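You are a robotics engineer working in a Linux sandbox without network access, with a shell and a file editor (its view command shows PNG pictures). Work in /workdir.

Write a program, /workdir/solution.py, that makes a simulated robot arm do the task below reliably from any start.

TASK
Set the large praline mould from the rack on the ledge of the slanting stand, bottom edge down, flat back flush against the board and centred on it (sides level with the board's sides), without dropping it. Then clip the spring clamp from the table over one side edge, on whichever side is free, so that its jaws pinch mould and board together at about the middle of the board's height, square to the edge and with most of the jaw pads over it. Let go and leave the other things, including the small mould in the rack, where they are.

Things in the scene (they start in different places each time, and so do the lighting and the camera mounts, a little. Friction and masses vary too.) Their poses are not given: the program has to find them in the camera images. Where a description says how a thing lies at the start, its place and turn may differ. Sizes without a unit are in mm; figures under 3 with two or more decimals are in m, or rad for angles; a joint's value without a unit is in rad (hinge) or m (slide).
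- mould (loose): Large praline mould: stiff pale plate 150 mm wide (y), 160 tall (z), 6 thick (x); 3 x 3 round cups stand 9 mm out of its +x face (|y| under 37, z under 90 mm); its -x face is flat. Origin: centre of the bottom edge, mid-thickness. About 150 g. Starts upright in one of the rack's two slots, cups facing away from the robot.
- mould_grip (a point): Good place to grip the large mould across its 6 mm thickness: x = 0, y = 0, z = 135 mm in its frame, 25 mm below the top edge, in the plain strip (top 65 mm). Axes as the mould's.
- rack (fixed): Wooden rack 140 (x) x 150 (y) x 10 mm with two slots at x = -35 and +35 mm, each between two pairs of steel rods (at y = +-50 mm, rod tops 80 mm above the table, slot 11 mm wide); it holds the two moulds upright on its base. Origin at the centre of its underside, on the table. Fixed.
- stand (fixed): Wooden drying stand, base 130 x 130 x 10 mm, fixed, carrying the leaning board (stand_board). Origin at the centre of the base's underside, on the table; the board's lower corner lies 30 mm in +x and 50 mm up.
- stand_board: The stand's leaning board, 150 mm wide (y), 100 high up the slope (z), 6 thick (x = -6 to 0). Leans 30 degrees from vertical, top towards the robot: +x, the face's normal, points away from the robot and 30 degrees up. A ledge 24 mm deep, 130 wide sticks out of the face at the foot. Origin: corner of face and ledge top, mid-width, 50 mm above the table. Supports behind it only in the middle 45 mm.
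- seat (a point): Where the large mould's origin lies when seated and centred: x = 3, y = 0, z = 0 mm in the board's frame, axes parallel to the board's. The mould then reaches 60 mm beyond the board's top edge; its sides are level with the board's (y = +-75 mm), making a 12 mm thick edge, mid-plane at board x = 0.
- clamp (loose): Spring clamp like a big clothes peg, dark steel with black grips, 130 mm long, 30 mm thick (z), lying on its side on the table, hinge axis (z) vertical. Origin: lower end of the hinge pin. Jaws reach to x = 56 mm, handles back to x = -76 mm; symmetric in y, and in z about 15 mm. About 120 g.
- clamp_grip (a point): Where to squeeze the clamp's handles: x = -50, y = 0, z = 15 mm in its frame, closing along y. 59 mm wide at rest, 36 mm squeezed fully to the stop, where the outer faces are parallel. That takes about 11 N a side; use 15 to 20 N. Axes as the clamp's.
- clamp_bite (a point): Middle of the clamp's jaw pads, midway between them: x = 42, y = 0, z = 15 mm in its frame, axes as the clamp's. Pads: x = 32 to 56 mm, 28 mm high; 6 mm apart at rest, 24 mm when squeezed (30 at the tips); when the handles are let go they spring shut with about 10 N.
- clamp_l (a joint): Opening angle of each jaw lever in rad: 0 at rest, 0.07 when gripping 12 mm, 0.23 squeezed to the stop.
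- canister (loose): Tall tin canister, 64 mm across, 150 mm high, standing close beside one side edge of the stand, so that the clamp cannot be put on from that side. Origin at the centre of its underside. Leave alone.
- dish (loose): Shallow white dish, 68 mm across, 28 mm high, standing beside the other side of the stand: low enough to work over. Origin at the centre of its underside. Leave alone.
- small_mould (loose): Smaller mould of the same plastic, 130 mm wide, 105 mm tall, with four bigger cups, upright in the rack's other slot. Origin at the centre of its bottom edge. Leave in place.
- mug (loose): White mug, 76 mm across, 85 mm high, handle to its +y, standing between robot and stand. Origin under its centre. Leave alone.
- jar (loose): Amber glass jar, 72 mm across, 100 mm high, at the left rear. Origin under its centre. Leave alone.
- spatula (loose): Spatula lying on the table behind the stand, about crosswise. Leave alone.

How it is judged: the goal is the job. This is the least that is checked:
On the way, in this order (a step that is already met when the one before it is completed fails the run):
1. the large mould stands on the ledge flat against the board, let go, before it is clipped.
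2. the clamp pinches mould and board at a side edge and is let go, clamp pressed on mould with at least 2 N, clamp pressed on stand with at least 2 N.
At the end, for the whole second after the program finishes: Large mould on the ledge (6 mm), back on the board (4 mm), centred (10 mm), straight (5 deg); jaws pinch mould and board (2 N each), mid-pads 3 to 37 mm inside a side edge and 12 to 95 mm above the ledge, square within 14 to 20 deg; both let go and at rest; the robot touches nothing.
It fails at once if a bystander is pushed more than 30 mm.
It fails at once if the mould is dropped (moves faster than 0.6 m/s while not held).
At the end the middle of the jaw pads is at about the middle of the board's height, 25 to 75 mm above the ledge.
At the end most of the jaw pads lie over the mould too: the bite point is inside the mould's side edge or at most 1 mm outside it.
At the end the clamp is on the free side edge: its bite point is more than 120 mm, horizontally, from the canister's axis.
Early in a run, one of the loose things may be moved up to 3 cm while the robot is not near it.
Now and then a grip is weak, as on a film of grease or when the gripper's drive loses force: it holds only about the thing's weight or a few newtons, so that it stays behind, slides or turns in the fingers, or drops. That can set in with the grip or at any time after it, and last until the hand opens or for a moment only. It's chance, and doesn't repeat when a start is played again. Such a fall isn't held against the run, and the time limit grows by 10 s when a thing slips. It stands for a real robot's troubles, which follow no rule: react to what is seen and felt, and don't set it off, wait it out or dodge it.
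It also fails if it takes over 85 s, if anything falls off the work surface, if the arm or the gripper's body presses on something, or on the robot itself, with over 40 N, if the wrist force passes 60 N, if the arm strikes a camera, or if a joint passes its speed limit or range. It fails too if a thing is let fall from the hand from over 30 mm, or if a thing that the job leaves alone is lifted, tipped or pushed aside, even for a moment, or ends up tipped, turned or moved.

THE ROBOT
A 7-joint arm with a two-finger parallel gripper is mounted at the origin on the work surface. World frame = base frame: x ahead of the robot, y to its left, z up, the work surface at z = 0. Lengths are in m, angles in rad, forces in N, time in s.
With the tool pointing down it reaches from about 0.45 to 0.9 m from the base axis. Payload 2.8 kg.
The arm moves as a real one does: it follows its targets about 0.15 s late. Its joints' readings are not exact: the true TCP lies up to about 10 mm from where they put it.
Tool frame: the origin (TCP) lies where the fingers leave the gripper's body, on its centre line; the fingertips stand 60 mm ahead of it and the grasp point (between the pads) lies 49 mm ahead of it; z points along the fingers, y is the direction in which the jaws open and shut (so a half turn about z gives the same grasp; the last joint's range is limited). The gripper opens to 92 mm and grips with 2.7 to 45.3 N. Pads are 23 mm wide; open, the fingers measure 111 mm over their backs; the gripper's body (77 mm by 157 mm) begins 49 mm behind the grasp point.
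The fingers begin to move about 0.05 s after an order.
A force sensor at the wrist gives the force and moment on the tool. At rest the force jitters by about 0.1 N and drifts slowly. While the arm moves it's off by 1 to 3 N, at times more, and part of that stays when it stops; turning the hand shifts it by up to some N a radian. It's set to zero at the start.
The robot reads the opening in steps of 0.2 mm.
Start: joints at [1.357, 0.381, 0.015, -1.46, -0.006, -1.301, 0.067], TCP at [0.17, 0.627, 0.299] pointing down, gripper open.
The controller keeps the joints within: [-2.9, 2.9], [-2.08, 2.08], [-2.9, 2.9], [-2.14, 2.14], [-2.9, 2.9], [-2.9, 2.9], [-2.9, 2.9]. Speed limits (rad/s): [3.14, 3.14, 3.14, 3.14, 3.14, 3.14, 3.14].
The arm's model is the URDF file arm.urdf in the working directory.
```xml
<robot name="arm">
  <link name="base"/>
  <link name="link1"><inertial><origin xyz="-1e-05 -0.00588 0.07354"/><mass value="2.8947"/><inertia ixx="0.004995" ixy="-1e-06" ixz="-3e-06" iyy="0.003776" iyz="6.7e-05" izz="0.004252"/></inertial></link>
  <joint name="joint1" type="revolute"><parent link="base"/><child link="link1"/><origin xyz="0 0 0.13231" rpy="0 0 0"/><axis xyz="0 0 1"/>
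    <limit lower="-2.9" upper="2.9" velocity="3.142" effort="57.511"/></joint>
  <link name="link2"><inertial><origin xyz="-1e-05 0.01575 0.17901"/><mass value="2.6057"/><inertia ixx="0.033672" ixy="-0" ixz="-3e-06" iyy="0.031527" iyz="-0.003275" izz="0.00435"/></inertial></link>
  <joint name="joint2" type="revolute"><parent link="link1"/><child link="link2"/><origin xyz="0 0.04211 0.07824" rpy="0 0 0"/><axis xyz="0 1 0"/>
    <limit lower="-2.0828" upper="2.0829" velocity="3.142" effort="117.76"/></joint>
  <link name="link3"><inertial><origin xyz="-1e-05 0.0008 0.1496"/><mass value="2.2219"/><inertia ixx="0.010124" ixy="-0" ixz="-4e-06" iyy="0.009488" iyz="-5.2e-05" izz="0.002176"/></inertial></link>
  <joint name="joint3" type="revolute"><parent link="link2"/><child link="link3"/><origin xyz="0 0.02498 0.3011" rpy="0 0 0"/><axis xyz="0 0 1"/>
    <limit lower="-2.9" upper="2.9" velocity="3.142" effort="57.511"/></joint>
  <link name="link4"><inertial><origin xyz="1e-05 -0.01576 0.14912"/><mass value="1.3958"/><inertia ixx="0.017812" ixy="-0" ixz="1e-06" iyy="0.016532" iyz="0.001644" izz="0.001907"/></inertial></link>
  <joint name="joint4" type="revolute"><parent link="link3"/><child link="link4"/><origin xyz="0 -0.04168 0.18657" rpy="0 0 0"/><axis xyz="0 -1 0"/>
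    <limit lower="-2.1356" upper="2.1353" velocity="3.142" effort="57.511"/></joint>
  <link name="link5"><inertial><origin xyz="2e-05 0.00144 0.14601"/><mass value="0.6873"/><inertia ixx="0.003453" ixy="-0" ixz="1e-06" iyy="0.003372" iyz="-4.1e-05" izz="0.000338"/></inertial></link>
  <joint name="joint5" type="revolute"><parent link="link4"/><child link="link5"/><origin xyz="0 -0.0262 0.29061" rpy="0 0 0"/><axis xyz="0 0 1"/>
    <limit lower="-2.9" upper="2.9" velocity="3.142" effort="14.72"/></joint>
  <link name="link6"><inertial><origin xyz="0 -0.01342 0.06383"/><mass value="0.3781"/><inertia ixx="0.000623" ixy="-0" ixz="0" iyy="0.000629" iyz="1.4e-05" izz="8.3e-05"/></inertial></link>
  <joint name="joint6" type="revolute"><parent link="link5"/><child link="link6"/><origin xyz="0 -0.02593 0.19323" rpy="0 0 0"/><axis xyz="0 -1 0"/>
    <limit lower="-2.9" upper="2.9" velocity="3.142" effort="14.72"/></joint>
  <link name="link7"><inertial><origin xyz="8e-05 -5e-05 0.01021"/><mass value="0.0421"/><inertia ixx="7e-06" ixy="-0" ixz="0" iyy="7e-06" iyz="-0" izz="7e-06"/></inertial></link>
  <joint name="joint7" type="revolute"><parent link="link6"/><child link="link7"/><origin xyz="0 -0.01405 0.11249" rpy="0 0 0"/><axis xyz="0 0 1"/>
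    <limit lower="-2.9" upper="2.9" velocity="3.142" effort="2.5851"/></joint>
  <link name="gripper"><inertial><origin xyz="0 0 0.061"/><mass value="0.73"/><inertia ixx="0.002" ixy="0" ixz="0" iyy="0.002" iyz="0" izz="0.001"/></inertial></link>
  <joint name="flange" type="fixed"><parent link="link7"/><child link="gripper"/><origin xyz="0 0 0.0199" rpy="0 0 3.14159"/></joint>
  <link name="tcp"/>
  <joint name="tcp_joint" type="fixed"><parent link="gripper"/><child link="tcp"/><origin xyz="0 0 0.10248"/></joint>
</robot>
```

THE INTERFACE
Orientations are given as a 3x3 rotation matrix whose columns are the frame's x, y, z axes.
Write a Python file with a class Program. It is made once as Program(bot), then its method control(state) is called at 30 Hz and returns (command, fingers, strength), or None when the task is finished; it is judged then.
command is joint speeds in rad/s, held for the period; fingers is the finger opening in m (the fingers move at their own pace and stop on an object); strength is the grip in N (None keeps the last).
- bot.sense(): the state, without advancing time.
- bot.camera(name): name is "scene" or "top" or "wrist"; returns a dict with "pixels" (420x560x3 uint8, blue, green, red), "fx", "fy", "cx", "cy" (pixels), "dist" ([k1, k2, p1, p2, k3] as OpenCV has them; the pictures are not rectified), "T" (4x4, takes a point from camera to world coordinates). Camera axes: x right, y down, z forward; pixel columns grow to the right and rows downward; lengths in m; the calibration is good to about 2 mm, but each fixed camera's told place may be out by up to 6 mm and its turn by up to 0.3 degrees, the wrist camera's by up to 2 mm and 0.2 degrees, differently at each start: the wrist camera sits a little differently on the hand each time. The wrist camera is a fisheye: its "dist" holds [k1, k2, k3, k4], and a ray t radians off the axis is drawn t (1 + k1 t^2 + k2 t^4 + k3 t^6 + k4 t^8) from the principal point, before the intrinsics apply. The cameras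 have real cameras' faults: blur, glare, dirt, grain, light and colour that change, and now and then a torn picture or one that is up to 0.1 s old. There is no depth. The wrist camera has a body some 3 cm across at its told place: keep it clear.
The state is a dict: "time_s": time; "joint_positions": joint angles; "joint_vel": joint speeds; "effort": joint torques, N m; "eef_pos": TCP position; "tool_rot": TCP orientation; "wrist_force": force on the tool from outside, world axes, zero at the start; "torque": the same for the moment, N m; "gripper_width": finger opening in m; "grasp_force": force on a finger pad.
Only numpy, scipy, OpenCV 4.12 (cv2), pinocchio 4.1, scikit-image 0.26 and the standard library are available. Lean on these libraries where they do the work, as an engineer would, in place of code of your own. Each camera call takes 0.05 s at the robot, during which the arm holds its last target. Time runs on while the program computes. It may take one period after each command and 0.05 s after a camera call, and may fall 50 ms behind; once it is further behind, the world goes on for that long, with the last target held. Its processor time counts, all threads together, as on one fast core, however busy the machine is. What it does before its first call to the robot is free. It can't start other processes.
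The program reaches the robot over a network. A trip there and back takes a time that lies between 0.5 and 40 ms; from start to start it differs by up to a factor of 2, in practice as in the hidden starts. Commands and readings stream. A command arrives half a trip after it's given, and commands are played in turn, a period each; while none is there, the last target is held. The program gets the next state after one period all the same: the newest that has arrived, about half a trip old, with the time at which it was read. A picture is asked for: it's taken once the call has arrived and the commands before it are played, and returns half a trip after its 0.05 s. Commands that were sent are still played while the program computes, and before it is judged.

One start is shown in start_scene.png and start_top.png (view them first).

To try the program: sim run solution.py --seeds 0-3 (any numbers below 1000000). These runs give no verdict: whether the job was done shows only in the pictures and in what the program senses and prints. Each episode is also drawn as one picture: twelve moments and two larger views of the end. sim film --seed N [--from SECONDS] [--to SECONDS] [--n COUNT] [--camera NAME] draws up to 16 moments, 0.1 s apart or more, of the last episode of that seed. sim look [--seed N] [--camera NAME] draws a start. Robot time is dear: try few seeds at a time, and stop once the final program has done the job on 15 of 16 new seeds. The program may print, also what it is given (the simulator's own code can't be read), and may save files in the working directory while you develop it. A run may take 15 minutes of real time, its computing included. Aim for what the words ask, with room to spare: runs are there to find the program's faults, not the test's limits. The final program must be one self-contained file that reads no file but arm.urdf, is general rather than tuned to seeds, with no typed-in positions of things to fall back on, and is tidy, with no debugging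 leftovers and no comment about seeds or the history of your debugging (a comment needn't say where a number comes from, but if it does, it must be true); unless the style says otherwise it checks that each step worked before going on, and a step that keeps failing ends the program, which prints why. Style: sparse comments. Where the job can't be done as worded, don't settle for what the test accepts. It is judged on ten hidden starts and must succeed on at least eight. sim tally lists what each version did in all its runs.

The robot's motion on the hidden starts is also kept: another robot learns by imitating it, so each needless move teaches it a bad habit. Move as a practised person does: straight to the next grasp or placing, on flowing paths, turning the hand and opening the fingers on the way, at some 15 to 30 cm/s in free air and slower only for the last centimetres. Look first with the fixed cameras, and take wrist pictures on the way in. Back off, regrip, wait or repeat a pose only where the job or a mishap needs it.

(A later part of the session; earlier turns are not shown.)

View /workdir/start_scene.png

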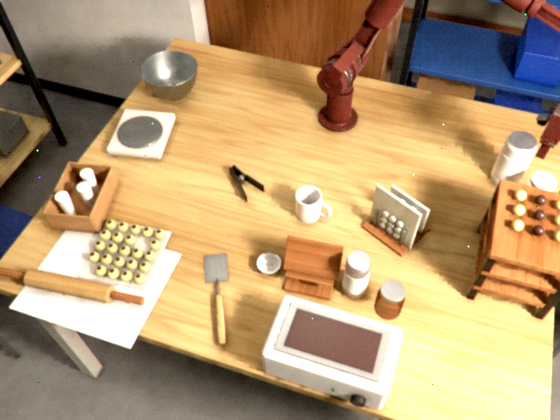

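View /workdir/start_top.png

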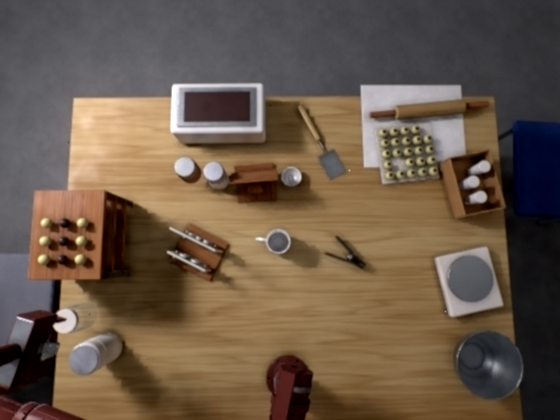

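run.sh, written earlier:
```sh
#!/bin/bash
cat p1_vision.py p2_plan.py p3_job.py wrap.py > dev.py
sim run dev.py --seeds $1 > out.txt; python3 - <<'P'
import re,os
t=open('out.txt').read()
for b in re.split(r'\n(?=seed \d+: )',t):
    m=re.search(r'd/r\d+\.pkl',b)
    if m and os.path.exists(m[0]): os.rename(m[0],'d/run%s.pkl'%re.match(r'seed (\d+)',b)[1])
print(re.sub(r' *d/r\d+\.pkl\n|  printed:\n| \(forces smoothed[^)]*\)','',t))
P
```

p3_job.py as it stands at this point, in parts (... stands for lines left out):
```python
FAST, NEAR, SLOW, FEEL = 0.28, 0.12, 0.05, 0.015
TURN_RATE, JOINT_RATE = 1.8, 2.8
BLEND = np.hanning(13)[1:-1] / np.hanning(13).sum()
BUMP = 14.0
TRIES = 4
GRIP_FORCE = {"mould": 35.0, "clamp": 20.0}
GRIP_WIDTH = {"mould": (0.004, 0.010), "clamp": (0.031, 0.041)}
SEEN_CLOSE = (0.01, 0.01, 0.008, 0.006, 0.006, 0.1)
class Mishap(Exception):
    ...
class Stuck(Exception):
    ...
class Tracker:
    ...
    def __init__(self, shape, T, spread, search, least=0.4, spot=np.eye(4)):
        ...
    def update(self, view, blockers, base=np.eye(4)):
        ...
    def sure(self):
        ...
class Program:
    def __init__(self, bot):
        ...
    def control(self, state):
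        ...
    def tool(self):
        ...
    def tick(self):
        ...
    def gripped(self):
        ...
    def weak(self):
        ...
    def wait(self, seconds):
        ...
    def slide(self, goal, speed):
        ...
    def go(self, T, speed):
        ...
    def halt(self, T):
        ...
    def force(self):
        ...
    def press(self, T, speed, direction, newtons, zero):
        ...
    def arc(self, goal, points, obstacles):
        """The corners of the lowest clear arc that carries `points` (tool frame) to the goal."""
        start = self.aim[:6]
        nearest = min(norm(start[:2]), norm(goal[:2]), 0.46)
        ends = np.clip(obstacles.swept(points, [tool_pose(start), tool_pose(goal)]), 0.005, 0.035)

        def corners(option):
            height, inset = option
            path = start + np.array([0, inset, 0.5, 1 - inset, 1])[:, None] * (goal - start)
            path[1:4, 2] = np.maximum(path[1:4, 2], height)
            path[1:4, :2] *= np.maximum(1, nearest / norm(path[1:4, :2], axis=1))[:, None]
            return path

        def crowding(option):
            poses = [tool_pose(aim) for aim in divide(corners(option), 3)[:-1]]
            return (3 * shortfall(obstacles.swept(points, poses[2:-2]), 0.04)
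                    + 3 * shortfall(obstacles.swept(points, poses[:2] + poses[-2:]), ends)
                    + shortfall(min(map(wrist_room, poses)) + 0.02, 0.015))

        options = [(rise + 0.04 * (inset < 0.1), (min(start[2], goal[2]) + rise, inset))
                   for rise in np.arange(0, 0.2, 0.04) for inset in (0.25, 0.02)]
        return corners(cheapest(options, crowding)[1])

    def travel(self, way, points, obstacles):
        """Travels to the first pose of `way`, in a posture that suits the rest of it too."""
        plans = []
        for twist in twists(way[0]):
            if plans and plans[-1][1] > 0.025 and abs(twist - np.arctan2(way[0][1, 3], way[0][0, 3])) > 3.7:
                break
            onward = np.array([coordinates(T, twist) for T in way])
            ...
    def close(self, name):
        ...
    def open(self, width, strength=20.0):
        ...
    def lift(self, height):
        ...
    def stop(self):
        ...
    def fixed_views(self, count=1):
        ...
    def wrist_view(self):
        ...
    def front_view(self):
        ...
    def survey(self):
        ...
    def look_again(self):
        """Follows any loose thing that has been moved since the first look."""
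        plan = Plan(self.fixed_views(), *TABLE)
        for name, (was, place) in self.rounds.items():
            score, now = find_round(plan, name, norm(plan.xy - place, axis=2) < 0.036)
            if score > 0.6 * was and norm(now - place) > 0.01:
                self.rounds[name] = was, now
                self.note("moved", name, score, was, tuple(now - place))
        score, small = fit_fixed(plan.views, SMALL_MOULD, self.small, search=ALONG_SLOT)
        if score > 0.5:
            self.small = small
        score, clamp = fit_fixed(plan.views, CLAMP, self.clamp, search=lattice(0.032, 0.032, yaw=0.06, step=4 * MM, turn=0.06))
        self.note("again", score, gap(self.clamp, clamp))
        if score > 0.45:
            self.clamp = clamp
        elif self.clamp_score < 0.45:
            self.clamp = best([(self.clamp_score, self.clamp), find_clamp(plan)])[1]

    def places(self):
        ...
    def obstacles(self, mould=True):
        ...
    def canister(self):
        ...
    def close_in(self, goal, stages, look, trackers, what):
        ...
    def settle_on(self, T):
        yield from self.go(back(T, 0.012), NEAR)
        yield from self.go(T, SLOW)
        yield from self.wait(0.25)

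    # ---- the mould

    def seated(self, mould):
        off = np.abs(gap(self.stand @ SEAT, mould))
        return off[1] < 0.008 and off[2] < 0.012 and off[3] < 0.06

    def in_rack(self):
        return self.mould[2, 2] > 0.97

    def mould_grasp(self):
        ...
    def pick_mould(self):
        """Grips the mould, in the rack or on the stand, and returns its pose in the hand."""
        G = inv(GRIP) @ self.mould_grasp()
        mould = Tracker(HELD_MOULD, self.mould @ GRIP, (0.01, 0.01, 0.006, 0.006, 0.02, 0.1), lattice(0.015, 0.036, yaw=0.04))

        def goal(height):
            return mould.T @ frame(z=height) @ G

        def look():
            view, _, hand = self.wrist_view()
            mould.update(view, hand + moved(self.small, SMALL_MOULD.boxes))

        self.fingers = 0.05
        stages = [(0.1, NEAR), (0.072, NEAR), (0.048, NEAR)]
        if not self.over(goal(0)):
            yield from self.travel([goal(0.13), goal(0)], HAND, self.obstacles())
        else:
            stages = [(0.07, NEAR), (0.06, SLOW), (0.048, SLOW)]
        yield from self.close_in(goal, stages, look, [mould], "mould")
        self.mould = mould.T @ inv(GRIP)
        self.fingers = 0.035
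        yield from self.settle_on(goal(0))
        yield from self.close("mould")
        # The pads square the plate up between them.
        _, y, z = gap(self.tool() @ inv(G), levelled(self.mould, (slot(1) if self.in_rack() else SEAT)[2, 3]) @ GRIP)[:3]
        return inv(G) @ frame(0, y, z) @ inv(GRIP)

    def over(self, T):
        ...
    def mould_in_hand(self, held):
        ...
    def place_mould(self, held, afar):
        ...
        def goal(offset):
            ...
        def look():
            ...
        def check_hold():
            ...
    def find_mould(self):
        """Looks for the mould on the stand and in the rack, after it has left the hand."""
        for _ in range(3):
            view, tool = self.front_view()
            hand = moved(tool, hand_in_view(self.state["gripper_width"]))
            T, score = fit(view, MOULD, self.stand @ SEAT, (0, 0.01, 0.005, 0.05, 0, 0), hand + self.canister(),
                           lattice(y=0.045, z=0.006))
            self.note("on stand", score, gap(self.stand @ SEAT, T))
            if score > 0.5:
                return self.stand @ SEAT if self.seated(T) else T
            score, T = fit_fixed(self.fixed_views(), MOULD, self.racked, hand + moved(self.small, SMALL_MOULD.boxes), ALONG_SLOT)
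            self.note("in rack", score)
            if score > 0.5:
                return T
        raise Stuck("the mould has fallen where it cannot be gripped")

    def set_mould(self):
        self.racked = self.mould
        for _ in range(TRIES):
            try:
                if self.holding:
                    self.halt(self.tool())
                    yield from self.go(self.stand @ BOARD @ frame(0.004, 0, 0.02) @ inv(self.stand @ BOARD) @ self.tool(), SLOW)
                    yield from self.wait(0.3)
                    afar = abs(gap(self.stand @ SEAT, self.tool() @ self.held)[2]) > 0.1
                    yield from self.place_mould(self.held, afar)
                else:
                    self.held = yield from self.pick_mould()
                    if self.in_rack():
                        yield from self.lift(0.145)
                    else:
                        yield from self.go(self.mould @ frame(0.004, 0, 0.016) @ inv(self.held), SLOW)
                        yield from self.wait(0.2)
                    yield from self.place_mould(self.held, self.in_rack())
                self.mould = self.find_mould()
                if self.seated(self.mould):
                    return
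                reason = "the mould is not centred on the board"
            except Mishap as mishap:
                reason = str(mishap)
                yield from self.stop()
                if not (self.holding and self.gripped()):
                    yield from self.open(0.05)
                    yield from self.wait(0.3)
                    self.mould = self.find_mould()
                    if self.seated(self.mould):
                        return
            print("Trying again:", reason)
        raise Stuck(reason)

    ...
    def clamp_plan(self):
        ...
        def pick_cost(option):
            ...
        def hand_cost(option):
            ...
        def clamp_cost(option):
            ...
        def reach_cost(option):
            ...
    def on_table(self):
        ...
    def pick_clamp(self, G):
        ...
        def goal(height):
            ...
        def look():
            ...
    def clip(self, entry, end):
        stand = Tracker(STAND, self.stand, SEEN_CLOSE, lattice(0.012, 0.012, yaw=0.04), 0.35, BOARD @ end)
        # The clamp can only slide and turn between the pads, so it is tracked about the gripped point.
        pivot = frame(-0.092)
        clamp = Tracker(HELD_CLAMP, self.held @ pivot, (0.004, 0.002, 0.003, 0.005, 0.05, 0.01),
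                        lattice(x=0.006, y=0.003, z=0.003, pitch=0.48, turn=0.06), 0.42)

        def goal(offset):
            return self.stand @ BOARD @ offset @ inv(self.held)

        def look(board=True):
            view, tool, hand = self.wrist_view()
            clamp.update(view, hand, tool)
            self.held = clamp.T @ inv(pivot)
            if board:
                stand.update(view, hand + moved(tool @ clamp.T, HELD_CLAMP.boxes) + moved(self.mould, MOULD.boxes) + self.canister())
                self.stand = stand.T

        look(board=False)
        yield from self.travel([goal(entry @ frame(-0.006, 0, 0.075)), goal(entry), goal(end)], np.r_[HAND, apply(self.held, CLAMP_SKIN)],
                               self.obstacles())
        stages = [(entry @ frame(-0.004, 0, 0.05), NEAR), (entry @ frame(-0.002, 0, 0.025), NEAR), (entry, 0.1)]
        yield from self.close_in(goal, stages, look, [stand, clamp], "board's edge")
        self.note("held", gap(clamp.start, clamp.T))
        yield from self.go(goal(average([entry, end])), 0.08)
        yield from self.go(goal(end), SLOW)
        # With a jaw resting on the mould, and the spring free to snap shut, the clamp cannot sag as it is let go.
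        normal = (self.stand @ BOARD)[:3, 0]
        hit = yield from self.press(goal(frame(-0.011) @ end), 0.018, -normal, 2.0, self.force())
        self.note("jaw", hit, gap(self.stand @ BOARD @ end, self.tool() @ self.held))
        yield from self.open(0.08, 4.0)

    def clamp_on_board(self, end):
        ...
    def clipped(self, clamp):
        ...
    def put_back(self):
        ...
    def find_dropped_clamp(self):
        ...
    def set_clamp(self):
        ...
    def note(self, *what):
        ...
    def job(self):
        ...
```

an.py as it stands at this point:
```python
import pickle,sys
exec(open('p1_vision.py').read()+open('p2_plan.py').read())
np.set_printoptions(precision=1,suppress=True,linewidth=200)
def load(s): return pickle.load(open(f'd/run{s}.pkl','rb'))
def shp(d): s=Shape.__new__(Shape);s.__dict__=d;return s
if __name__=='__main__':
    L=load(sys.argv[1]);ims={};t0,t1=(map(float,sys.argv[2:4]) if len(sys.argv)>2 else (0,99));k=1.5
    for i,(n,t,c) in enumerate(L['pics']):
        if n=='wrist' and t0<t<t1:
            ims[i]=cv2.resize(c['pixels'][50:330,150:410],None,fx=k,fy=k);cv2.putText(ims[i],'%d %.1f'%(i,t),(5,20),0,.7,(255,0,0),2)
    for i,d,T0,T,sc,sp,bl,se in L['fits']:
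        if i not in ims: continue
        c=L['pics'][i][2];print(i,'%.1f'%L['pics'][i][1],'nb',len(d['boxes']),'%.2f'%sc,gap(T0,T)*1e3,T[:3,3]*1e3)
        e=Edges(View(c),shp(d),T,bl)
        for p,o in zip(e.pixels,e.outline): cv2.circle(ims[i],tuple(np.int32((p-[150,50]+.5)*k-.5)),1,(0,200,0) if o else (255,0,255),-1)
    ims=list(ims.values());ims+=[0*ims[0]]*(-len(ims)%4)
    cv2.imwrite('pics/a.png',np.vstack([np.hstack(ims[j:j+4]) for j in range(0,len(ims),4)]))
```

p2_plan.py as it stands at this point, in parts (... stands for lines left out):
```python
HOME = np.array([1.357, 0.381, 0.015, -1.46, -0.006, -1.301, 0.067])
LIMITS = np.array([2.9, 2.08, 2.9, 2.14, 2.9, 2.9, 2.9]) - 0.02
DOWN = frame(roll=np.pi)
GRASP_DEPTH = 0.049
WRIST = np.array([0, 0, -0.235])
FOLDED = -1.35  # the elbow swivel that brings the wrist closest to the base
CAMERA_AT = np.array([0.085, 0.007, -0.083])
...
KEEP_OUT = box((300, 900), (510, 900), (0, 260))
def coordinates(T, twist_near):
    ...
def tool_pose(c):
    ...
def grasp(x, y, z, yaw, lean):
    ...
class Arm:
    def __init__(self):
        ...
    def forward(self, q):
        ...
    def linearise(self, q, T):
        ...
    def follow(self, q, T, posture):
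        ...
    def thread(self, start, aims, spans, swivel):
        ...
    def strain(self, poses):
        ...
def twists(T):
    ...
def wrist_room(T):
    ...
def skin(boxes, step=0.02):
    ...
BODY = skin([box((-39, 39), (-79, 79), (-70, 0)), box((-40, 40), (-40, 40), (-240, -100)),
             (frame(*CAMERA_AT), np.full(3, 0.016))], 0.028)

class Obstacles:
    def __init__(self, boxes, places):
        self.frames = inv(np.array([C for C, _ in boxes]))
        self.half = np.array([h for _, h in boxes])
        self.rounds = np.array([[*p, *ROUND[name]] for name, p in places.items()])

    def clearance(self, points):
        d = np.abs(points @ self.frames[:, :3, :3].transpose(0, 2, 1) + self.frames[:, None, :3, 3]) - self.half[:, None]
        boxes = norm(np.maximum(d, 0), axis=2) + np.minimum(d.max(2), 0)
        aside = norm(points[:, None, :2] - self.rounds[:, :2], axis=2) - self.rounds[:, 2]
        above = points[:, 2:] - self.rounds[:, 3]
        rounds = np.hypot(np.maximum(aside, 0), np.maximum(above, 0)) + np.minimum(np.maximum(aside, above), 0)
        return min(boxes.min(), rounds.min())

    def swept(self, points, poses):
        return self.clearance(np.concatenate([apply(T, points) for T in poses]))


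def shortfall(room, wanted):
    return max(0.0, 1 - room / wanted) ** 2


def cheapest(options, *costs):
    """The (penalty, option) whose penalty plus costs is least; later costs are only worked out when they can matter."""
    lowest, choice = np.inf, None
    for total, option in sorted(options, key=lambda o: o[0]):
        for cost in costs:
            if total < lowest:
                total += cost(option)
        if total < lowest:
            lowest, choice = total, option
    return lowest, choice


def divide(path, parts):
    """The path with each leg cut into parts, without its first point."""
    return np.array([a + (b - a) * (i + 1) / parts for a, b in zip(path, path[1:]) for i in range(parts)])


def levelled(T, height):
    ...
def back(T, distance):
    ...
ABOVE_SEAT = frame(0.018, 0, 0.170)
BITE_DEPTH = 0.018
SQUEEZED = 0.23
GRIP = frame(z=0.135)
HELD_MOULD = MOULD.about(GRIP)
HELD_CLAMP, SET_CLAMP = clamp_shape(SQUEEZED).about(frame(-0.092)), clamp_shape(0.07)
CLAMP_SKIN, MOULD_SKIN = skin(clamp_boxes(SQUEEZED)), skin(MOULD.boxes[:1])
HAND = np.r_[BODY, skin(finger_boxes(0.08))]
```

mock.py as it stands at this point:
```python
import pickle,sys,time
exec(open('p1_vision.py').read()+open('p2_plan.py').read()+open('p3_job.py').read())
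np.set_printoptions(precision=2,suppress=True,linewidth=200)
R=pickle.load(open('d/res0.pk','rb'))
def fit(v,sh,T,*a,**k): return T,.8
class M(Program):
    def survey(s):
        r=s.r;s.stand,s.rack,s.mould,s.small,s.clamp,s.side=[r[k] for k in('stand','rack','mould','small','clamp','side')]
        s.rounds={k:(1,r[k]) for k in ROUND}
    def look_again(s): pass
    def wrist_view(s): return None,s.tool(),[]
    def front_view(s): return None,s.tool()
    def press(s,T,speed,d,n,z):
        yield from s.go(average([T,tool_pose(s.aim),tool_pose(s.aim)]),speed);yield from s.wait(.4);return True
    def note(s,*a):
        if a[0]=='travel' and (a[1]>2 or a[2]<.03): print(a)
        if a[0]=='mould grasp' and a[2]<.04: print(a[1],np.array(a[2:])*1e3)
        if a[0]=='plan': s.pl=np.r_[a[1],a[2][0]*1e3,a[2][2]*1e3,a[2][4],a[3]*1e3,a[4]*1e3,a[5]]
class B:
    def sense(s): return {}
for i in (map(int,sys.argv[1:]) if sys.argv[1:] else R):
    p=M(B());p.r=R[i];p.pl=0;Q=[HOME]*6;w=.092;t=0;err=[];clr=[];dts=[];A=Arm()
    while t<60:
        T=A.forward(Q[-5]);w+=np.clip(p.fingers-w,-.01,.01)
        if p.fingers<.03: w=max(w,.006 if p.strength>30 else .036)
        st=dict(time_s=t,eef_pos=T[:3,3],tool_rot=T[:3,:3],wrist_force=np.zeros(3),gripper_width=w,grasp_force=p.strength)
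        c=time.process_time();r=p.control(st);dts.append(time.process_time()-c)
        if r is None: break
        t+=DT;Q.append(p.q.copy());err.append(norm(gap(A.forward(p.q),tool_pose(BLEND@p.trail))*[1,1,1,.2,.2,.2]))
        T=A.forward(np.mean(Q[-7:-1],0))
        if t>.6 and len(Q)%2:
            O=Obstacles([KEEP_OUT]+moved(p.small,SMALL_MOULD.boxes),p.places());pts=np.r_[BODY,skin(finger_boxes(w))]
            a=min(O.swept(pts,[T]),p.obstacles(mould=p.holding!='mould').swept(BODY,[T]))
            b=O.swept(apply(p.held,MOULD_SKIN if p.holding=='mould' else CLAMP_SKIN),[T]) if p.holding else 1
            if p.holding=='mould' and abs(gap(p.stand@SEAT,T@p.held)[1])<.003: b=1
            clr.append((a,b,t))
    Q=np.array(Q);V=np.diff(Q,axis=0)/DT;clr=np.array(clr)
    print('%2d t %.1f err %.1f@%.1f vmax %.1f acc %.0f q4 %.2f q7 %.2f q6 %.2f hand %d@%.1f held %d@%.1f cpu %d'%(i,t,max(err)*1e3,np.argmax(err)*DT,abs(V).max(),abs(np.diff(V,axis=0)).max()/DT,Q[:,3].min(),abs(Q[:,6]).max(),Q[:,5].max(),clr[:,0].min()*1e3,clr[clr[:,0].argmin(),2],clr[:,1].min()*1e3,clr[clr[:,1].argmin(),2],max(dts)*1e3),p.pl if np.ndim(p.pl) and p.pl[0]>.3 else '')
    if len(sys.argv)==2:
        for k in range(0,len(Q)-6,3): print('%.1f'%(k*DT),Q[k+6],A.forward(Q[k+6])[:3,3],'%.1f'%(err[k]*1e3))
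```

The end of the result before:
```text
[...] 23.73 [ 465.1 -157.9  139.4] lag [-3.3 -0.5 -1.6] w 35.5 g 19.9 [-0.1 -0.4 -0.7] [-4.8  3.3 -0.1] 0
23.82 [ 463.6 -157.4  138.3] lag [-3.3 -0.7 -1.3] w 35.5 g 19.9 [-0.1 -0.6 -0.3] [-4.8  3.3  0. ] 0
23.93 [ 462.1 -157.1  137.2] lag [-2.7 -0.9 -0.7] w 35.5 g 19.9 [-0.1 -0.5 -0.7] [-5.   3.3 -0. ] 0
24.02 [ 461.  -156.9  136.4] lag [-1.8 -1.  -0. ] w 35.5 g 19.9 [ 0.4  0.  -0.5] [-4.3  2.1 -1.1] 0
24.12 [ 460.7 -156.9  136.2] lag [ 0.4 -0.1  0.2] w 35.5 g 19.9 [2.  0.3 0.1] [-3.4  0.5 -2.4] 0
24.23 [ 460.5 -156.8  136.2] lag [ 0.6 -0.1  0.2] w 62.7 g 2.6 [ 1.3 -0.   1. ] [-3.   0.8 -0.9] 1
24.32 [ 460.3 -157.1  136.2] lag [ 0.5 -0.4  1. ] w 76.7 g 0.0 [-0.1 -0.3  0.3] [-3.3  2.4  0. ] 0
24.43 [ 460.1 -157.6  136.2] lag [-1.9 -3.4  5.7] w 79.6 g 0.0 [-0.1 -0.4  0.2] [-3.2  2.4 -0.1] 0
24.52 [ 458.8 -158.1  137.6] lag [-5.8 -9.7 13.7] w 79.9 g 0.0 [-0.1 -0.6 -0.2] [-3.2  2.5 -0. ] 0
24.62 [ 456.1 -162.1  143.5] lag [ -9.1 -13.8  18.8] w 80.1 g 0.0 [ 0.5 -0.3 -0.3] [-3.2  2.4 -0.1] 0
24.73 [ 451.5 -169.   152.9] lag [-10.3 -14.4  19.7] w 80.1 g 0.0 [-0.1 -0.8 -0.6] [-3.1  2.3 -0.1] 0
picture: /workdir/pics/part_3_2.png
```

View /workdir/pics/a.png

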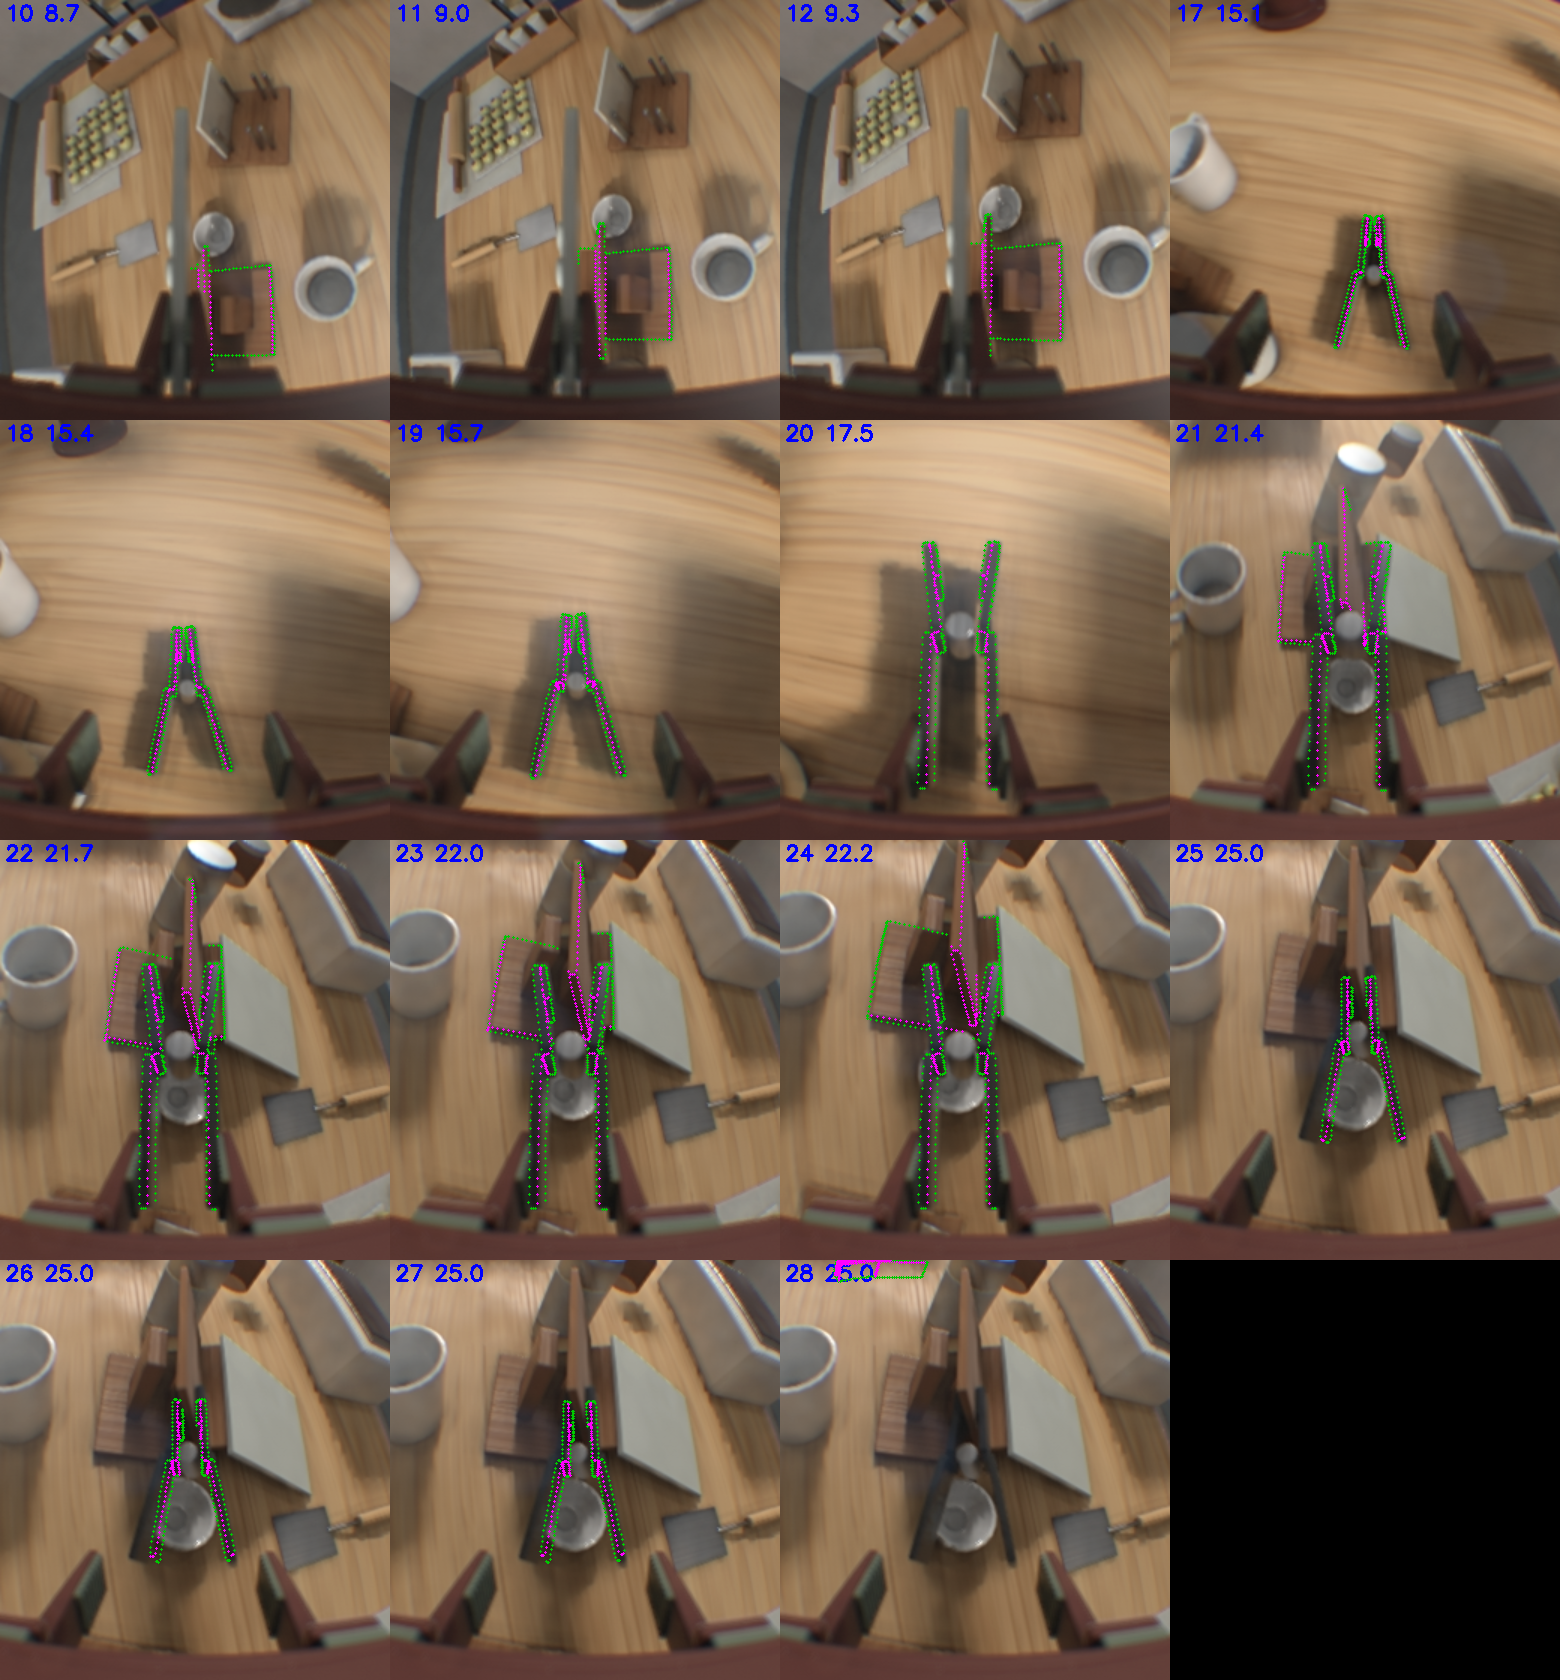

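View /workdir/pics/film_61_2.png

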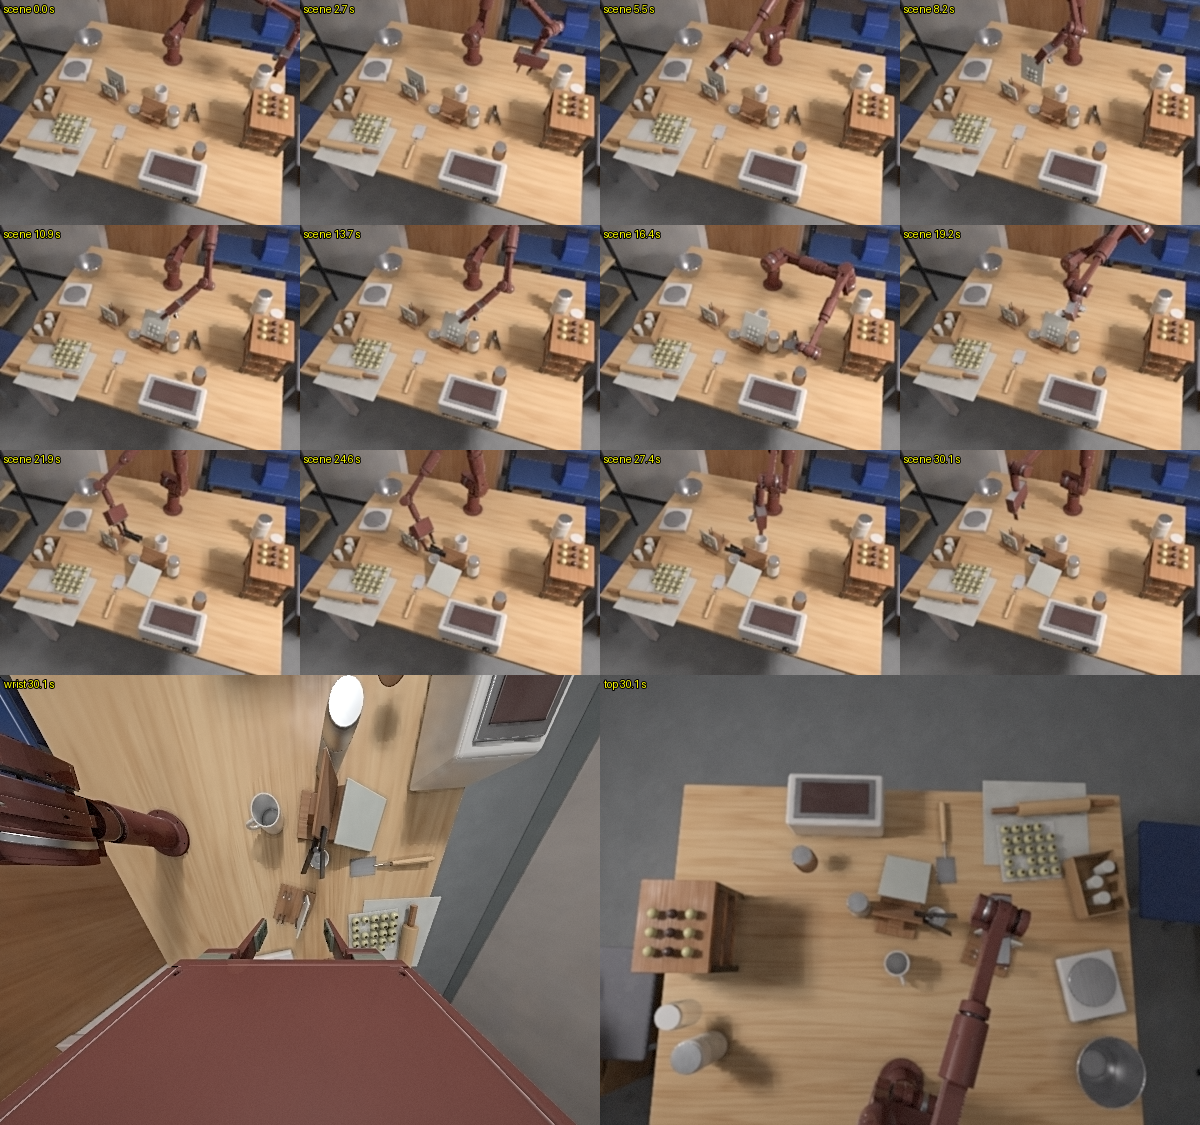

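```bash
cd /workdir; export OMP_NUM_THREADS=1 OPENBLAS_NUM_THREADS=1
python3 - <<'E'
s=open('p3_job.py').read()
a=s.index("        def crowding(option)");b=s.index("        options = [(rise")
s=s[:a]+'''        def crowding(option):
            path = corners(option)
            legs = np.diff(path, axis=0)
            parts = np.ceil((norm(legs[:, :3], axis=1) + 0.12 * norm(legs[:, 3:], axis=1)) / 0.025).astype(int) + 1
            aims = np.vstack([divide(path[i:i + 2], n) for i, n in enumerate(parts)])
            poses = np.array([tool_pose(aim) for aim in aims])
            midway = np.minimum(norm(aims[:, :3] - start[:3], axis=1), norm(aims[:, :3] - goal[:3], axis=1)) > 0.04
            return (3 * shortfall(obstacles.swept(points, poses[midway]), 0.045)
                    + 3 * shortfall(obstacles.swept(points, poses[~midway]), ends)
                    + shortfall(min(map(wrist_room, poses)) + 0.02, 0.015))

'''+s[b:]
s=s.replace("np.arange(0, 0.2, 0.04) for inset","np.arange(0, 0.25, 0.04) for inset")
s=s.replace("(0.004, 0.002, 0.003, 0.005, 0.05, 0.01)","(0.004, 0.002, 0.0015, 0.005, 0.04, 0.01)").replace("turn=0.06), 0.42)","turn=0.06), 0.35)")
s=s.replace('''        stages = [(entry @ frame(-0.004''','''        stages = [(entry @ frame(-0.004''')
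s=s.replace('''        self.note("held", gap(clamp.start, clamp.T))
''','''        self.note("held", gap(clamp.start, clamp.T))
        if not self.seated(self.find_mould()):
            raise Stuck("the mould has shifted on the stand")
''')
open('p3_job.py','w').write(s)
s=open('p2_plan.py').read()
a=s.index("    def clearance(self");b=s.index("def shortfall")
s=s[:a]+'''    def swept(self, points, poses):
        """The least clearance, up to 5 cm, of points carried through the poses."""
        poses = np.reshape(poses, (-1, 4, 4))
        points = (points @ poses[:, :3, :3].transpose(0, 2, 1) + poses[:, None, :3, 3]).reshape(-1, 3)
        least = 0.05
        for (C, half), top in zip(self.boxes, self.tops):
            d = np.abs((points[points[:, 2] < top + least] - C[:3, 3]) @ C[:3, :3]) - half
            least = min(least, depth(d))
        for x, y, radius, top in self.rounds:
            low = points[points[:, 2] < top + least]
            least = min(least, depth(np.c_[np.hypot(low[:, 0] - x, low[:, 1] - y) - radius, low[:, 2] - top]))
        return least


def depth(beyond):
    """The least signed distance to a solid, from how far each point lies beyond each pair of its faces."""
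    outside = np.maximum(beyond, 0)
    return np.sqrt(np.einsum("ij,ij->i", outside, outside).min(initial=1.0)) or beyond.max(1).min()


'''+s[b:]
a=s.index("        self.frames = inv(np.array([C for");b=s.index("        self.rounds = np")
s=s[:a]+"        self.boxes, self.tops = boxes, [C[2, 3] + np.abs(C[2, :3]) @ half for C, half in boxes]\n"+s[b:]
open('p2_plan.py','w').write(s)
s=open('mock.py').read()
s=s.replace("            clr.append","            if p.holding=='clamp' and norm(gap(p.stand@BOARD@frame(0,p.side*.06,.08),T@p.held)[:3])>.11: b=min(b,p.obstacles().swept(apply(p.held,CLAMP_SKIN),[T]))\n            if p.holding!='mould' and p.fingers>.07 and t>10 and p.holding is None and not p.over(p.stand@SEAT@GRIP@grasp(0,0,0,1.57,0)): a=min(a,p.obstacles().swept(pts,[T])+.0)\n            clr.append")
open('mock.py','w').write(s)
E
python3 mock.py | grep -E "^ ?[0-9]+ t|Stop" | cut -d' ' -f1-7,14-40
```

```text
 0 t 16.7 err 0.0@5.9 vmax 2.19 q6 -0.45 hand 24@4.8 held 45@15.8 cpu 7 
 1 t 19.2 err 0.0@10.8 vmax 2.78 q6 -0.37 hand 23@5.6 held 45@18.3 cpu 22 
 2 t 20.2 err 0.1@7.3 vmax 2.88 q6 -0.88 hand 2@13.4 held 20@17.5 cpu 672 [  2.2  -92.     4.9    0.65  52.  
 3 t 19.0 err 0.0@15.7 vmax 2.64 q6 -0.44 hand 8@5.0 held 19@16.3 cpu 28 
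 4 t 20.2 err 0.0@16.0 vmax 2.26 q6 -0.42 hand -1@13.0 held 5@18.4 cpu 55 [  3.31 -92.     6.6    0.1   52.  
 5 t 18.7 err 0.0@6.5 vmax 2.39 q6 -0.43 hand 15@17.9 held 23@16.0 cpu 30 
 6 t 18.9 err 0.0@16.1 vmax 2.78 q6 -0.37 hand -3@13.4 held 17@16.8 cpu 40 [  3.58 -82.     6.     0.    52.
 7 t 18.1 err 0.0@15.1 vmax 2.78 q6 -0.54 hand 17@17.4 held 20@15.5 cpu 17 
 8 t 15.6 err 0.0@5.4 vmax 2.59 q6 -0.48 hand 23@3.6 held 45@5.4 cpu 7 
 9 t 19.3 err 0.0@11.1 vmax 2.58 q6 -0.43 hand 8@5.6 held 23@16.6 cpu 27 [  0.33 -92.     6.     0.    52.
10 t 16.4 err 0.0@8.8 vmax 1.4 q6 -0.38 hand 16@3.3 held 27@4.1 cpu 8 
11 t 16.4 err 0.0@8.8 vmax 2.0 q6 -0.40 hand 14@15.6 held 45@15.5 cpu 76 [  1.32 -82.     6.     0.    52. 
12 t 18.9 err 0.0@9.6 vmax 1.3 q6 -0.45 hand 24@4.8 held 19@16.2 cpu 31 
13 t 20.8 err 0.0@11.2 vmax 1.9 q6 -0.46 hand 23@5.5 held 20@18.1 cpu 34 
14 t 18.0 err 0.0@5.7 vmax 1.2 q6 -0.43 hand 15@17.2 held 19@15.3 cpu 30 
15 t 16.4 err 0.0@12.9 vmax 1.0 q6 -0.47 hand 23@3.8 held 45@15.5 cpu 8 
16 t 19.5 err 0.0@10.6 vmax 1.1 q6 -0.49 hand 4@18.2 held 22@16.8 cpu 320 [  1.18 -92.     1.     0.    52. 
17 t 16.4 err 0.0@10.1 vmax 1.7 q6 -0.47 hand 23@4.1 held 45@15.5 cpu 9 
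18 t 17.7 err 0.0@8.2 vmax 1.8 q6 -0.45 hand 24@3.4 held 20@15.0 cpu 33 
19 t 17.2 err 0.0@4.9 vmax 1.9 q6 -0.62 hand 16@3.4 held 45@5.3 cpu 1156 [   1.32 -102.      4.9     0.65   52.
20 t 18.8 err 0.0@9.8 vmax 1.4 q6 -0.45 hand 24@5.0 held 23@16.0 cpu 30 
21 t 15.0 err 0.0@8.4 vmax 1.9 q6 -0.40 hand 23@3.3 held 45@14.1 cpu 7 
22 t 15.2 err 0.0@8.1 vmax 1.1 q6 -0.38 hand 23@3.6 held 45@14.3 cpu 8 
23 t 20.0 err 0.0@11.8 vmax 1.9 q6 -0.52 hand 23@5.6 held 32@18.2 cpu 19 
24 t 21.1 err 0.0@10.8 vmax 1.9 q6 -0.46 hand 24@5.2 held 20@18.4 cpu 40 
25 t 15.4 err 0.0@8.0 vmax 0.8 q6 -0.43 hand 23@3.3 held 45@14.4 cpu 7 
26 t 21.9 err 0.0@11.3 vmax 1.9 q6 -0.47 hand 24@5.4 held 20@19.2 cpu 40 
27 t 18.2 err 0.0@8.6 vmax 1.9 q6 -0.48 hand 23@3.6 held 20@15.5 cpu 37 
28 t 19.0 err 0.0@15.8 vmax 1.6 q6 -0.59 hand 22@18.0 held 13@18.1 cpu 107 [  0.85 -92.     2.2    0.2   64.   
29 t 15.8 err 0.0@12.9 vmax 1.0 q6 -0.60 hand 8@4.0 held 45@14.9 cpu 15 
30 t 18.7 err 0.0@5.7 vmax 1.6 q6 -0.34 hand 23@3.6 held 20@16.0 cpu 31 
31 t 16.3 err 0.0@13.3 vmax 1.9 q6 -0.46 hand 24@3.4 held 45@15.4 cpu 8 
32 t 19.1 err 0.0@6.2 vmax 2.0 q6 -0.67 hand 8@4.2 held 38@5.0 cpu 15 
33 t 17.2 err 0.0@10.5 vmax 2.1 q6 -0.55 hand 13@13.8 held 45@6.8 cpu 19 [  0.54 -82.     6.     0.    52. 
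34 t 17.9 err 0.0@8.9 vmax 2.0 q6 -0.66 hand 8@3.5 held 45@17.0 cpu 15 
35 t 19.4 err 0.0@7.8 vmax 1.8 q6 -0.45 hand 20@18.6 held 45@18.5 cpu 18 
36 t 17.5 err 0.0@6.7 vmax 1.9 q6 -0.38 hand 23@5.3 held 45@16.6 cpu 11 
37 t 20.1 err 0.0@10.6 vmax 1.9 q6 -0.46 hand 23@5.1 held 20@17.4 cpu 35 
38 t 20.0 err 0.0@8.2 vmax 1.9 q6 -0.56 hand 8@5.3 held 22@15.0 cpu 9 
39 t 17.6 err 0.0@14.7 vmax 1.7 q6 -0.38 hand 24@3.4 held 45@16.7 cpu 11 
40 t 19.1 err 0.0@5.4 vmax 1.5 q6 -0.51 hand 23@4.1 held 19@17.1 cpu 36 
41 t 15.6 err 0.0@8.7 vmax 1.8 q6 -0.66 hand 14@3.8 held 21@11.2 cpu 20
```

```bash
cd /workdir; export OMP_NUM_THREADS=1 OPENBLAS_NUM_THREADS=1
python3 - <<'E'
s=open('p3_job.py').read()
s=s.replace('''            if score > 0.5:
                return self.stand @ SEAT if''','''            if score > 0.4:
                return self.stand @ SEAT if''')
s=s.replace('''    def seated(self, mould):
        off = np.abs(gap(self.stand @ SEAT, mould))
        return off[1] < 0.008 and''','''    def seated(self, mould, slack=0.008):
        off = np.abs(gap(self.stand @ SEAT, mould))
        return off[1] < slack and''').replace("self.seated(self.find_mould())","self.seated(self.find_mould(), 0.013)")
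s=s.replace('''        """Grips the mould, in the rack or on the stand, and returns its pose in the hand."""''','''        """Grips the mould and returns its pose in the hand, or None if from close up it proves to be seated."""''')
s=s.replace('''        self.mould = mould.T @ inv(GRIP)
''','''        self.mould = mould.T @ inv(GRIP)
        if self.seated(self.mould, 0.004):
            return None
''').replace('''                    if self.in_rack():
                        yield from self.lift''','''                    if self.held is None:
                        return
                    if self.in_rack():
                        yield from self.lift''')
open('p3_job.py','w').write(s)
E
./run.sh 9-16 | grep -v -E "travel [12] 0|mould grasp|drawn|board True"
```

```text
seed 9: ran (24.92 s, 1.02 s of it while the program computed)
  peaks: {'wrist_N': 6.15, 'joint_speed': 0.5}
    0.0 survey 0.629 0.669 0.437 0.50201225
    10.2 in hand 0.749 [ 0.  -1.4  0.4  5.7 -0.   0. ]
    12.4 ledge [-0.8  0.7  0.   0.8 -1.2 -1.1] [-0.7 -0.1  2.1]
    12.6 on stand 0.672 [ 0.   2.1  1.2 25.  -0.   0. ]
    12.6 again 0.53 [  8.1 -17.8  -0.    0.   -0.    6.1]
    12.6 plan 0.314 [-0.092, 0.0, 0.006, 0.0, 0.0] 0.052 0.082 0.0
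    20.7 unsure board's edge
    20.9 held [ -1.4  -1.4   1.1 -16.4 -34.3  -9.5]
    20.9 on stand 0.724 [ 0.   1.4  1.9 14.  -0.  -0. ]
    22.6 jaw True [ 1.   4.7 -1.  -0.8 -0.7 -4.6]
    23.5 on board 0.723 [ -0.9  -0.1   3.6  10.9 -60.2  -6.8]
    23.5 on stand 0.702 [ 0.   1.6  1.8 13.5 -0.   0. ]
    Done: the mould is clipped to the board.
seed 10: ran (21.56 s, 0.95 s of it while the program computed)
  peaks: {'wrist_N': 6.4, 'joint_speed': 0.41}
    0.0 survey 0.597 0.654 0.608 0.5613481
    7.8 in hand 0.56 [ 0.   3.4  5.1 15.6 -0.  -0. ]
    10.0 ledge [ 1.5  0.5  1.4  1.3 -3.1 -2.6] [ 0.1 -0.1  1.2]
    10.2 on stand 0.628 [ 0.   3.8  4.9 -4.8 -0.  -0. ]
    10.2 again 0.673 [ 16.6 -13.   -0.   -0.   -0.   -7.9]
    10.2 plan 0.002 [-0.092, 0.0, 0.002, 0.0, 0.2] 0.052 0.082 0.0
    17.5 held [  1.3   0.8  -0.4  -8.7 -37.7 -17.8]
    17.5 on stand 0.631 [ 0.   3.2  4.9 -7.2 -0.  -0. ]
    19.2 jaw True [ 0.6  6.  -0.5 -1.4  0.3 -5.1]
    20.1 on board 0.621 [ -1.4   0.9   3.5   9.  -51.5 -13.6]
    20.1 on stand 0.633 [-0.   3.3  5.1 -8.5  0.  -0. ]
    Done: the mould is clipped to the board.
seed 11: ran (22.77 s, 1.02 s of it while the program computed)
  peaks: {'wrist_N': 17.9, 'joint_speed': 0.6}
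    0.0 survey 0.668 0.576 0.473 0.49699777
    8.6 in hand 0.785 [-0.   1.6  8.5 -2.6  0.   0. ]
    11.2 ledge [ 2.9  3.6 -4.4  2.3 -1.3  5.6] [-1.7  1.   3.9]
    11.4 on stand 0.765 [-0.   3.6  2.2  1.6  0.   0. ]
    11.4 again 0.54 [ 7.7 26.1 -0.   0.  -0.  -3.2]
    11.4 plan 3.115 [-0.082, 0.0, 0.006, 0.0, 0.0] 0.052 0.082 0.06
    18.7 held [ -0.   -1.1  -0.3  -4.8 -25.4 -34.4]
    18.7 on stand 0.75 [ 0.   2.3  3.3 -2.2  0.   0. ]
    20.4 jaw True [ 0.1  5.3 -1.1 -1.7  1.1 -4.6]
    21.3 on board 0.741 [ -1.7   1.2  -0.9   0.6 -26.5 -19.5]
    21.3 on stand 0.716 [ 0.   2.4  3.3 -4.5  0.  -0. ]
    Done: the mould is clipped to the board.
seed 12: ran (24.23 s, 0.98 s of it while the program computed)
  peaks: {'wrist_N': 14.41, 'joint_speed': 0.41}
    0.0 survey 0.493 0.714 0.475 0.5146593
    9.1 in hand 0.741 [ 0.   1.7 -1.1 -9.3 -0.   0. ]
    11.3 ledge [-0.2  1.8  2.3  1.9 -3.1  6.5] [-1.9 -0.3  3.9]
    11.5 on stand 0.759 [  0.    1.2  -1.  -19.7  -0.    0. ]
    11.5 again 0.611 [ 2.  16.9 -0.  -0.  -0.   5.1]
    11.5 plan 0.001 [-0.092, 0.0, 0.002, 0.0, 0.2] 0.052 0.082 0.0
    20.1 held [  1.   -0.5  -0.5 -12.3 -47.3 -10.5]
    20.1 on stand 0.753 [  0.    0.2  -0.3 -26.8  -0.    0. ]
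    21.9 jaw True [ 2.3  3.5 -0.5 -1.  -2.4 -6.6]
    22.8 on board 0.616 [  1.5  -2.1  -2.2   7.6  15.1 -47.3]
    22.8 on stand 0.747 [  0.    0.7  -0.3 -22.1  -0.   -0. ]
    Done: the mould is clipped to the board.
seed 13: ran (26.07 s, 0.96 s of it while the program computed)
  peaks: {'wrist_N': 8.99, 'joint_speed': 0.62}
    0.0 survey 0.662 0.695 0.568 0.5081308
    9.9 unsure stand
    10.5 in hand 0.783 [ 0.   0.  -1.2  4.6 -0.   0. ]
    12.7 ledge [-2.2  1.5  1.9  1.7 -1.4  0.6] [0.6 0.3 0.8]
    12.9 on stand 0.772 [-0.   2.1  1.3  3.3 -0.   0. ]
    12.9 again 0.551 [ 21.1 -18.   -0.   -0.   -0.   -5.9]
    12.9 plan 0.0 [-0.092, 0.0, 0.002, 0.0, 0.2] 0.052 0.082 0.0
    22.0 held [ -0.3  -1.4  -0.9  -6.1 -36.6  34. ]
    22.0 on stand 0.801 [ 0.   1.9  2.4  2.1 -0.   0. ]
    23.7 jaw True [ 1.3  5.4 -0.9  0.2 -1.6 -8.3]
    24.6 on board 0.644 [ 0.1 -0.  -0.4  3.8 -8.1 -8. ]
    24.6 on stand 0.77 [ 0.   2.   2.2  2.3 -0.   0. ]
    Done: the mould is clipped to the board.
seed 14: ran (23.59 s, 0.94 s of it while the program computed)
  peaks: {'wrist_N': 10.53, 'joint_speed': 0.39}
    0.0 survey 0.609 0.703 0.526 0.5554383
    8.4 in hand 0.904 [ 0.  -2.1  2.7  1.9 -0.   0. ]
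    10.7 ledge [ 0.6  2.1  0.5  1.9 -2.4  5.5] [-0.3 -0.   2.4]
    10.9 on stand 0.866 [ 0.  -0.4  1.3 -1.9 -0.   0. ]
    10.9 again 0.597 [18.6 10.3 -0.  -0.  -0.  -0.2]
    10.9 plan 0.08 [-0.092, 0.0, 0.002, 0.0, 0.1] 0.052 0.082 0.0
    19.5 unsure board's edge
    19.7 held [  1.   -1.7   2.6 -15.5 -10.1  26.7]
    19.7 on stand 0.871 [ 0.   0.1  2.4 -1.1 -0.   0. ]
    21.2 jaw True [-1.  -4.2 -0.2  1.1  2.1  5.6]
    22.2 on board 0.568 [ -4.5   1.3   4.8  -0.4 -35.4  -7.8]
    22.2 on stand 0.838 [ 0.  -0.3  2.4 -1.8 -0.   0. ]
    Done: the mould is clipped to the board.
seed 15: ran (21.51 s, 0.91 s of it while the program computed)
  peaks: {'wrist_N': 7.8, 'joint_speed': 0.27}
    0.0 survey 0.559 0.654 0.566 0.6003037
    8.3 in hand 0.904 [ 0.   1.1  1.5  0.2 -0.   0. ]
    10.6 ledge [ 2.   0.4 -0.4  1.2 -2.  -2.6] [-0.7  0.5  3.4]
    10.8 on stand 0.881 [ 0.   1.  -0.7 -6.7 -0.   0. ]
    10.8 again 0.667 [25.3  3.2 -0.   0.  -0.   0.6]
    10.8 plan 0.0 [-0.092, 0.0, 0.002, 0.0, 0.2] 0.052 0.082 0.0
    17.5 held [  0.4   1.5  -1.4  -9.7 -62.8 -23.3]
    17.5 on stand 0.836 [ 0.   0.8 -0.7 -7.7 -0.   0. ]
    19.1 jaw True [ 1.   5.3 -0.9 -0.  -1.1 -8.9]
    20.1 on board 0.632 [ 0.6  0.4 -3.6  8.2 41.3 -7.6]
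    20.1 on stand 0.808 [ 0.   1.1 -0.6 -6.6 -0.  -0. ]
    Done: the mould is clipped to the board.
seed 16: ran (24.14 s, 0.98 s of it while the program computed)
  peaks: {'wrist_N': 7.82, 'joint_speed': 0.28}
    0.0 survey 0.537 0.697 0.159 0.5267219
    9.5 in hand 0.854 [ 0.  -3.2 -2.1 18.1 -0.   0. ]
    11.6 ledge [ 0.9  0.5  2.7  0.7 -1.6 -0.5] [-0.1  0.1  1.4]
    11.8 on stand 0.874 [ 0.  -1.3 -0.8 12.3 -0.   0. ]
    11.8 again 0.6 [-11.8  12.1  -0.    0.    0.   -9.5]
    11.8 plan 0.36 [-0.092, 0.0, 0.002, 0.0, 0.2] 0.052 0.082 0.0
    20.2 held [ -1.8   0.1   1.6  -9.4 -83.5  -7.2]
    20.2 on stand 0.896 [ 0.  -1.6 -0.4  9.1 -0.   0. ]
    21.8 jaw True [ 1.2  5.  -0.7  0.6 -1.4 -2.1]
    22.7 on board 0.604 [-0.3  0.2 -3.9  5.2 58.4 -6.1]
    22.7 on stand 0.868 [ 0.  -1.5 -0.4  9.9 -0.   0. ]
    Done: the mould is clipped to the board.
8 run
```

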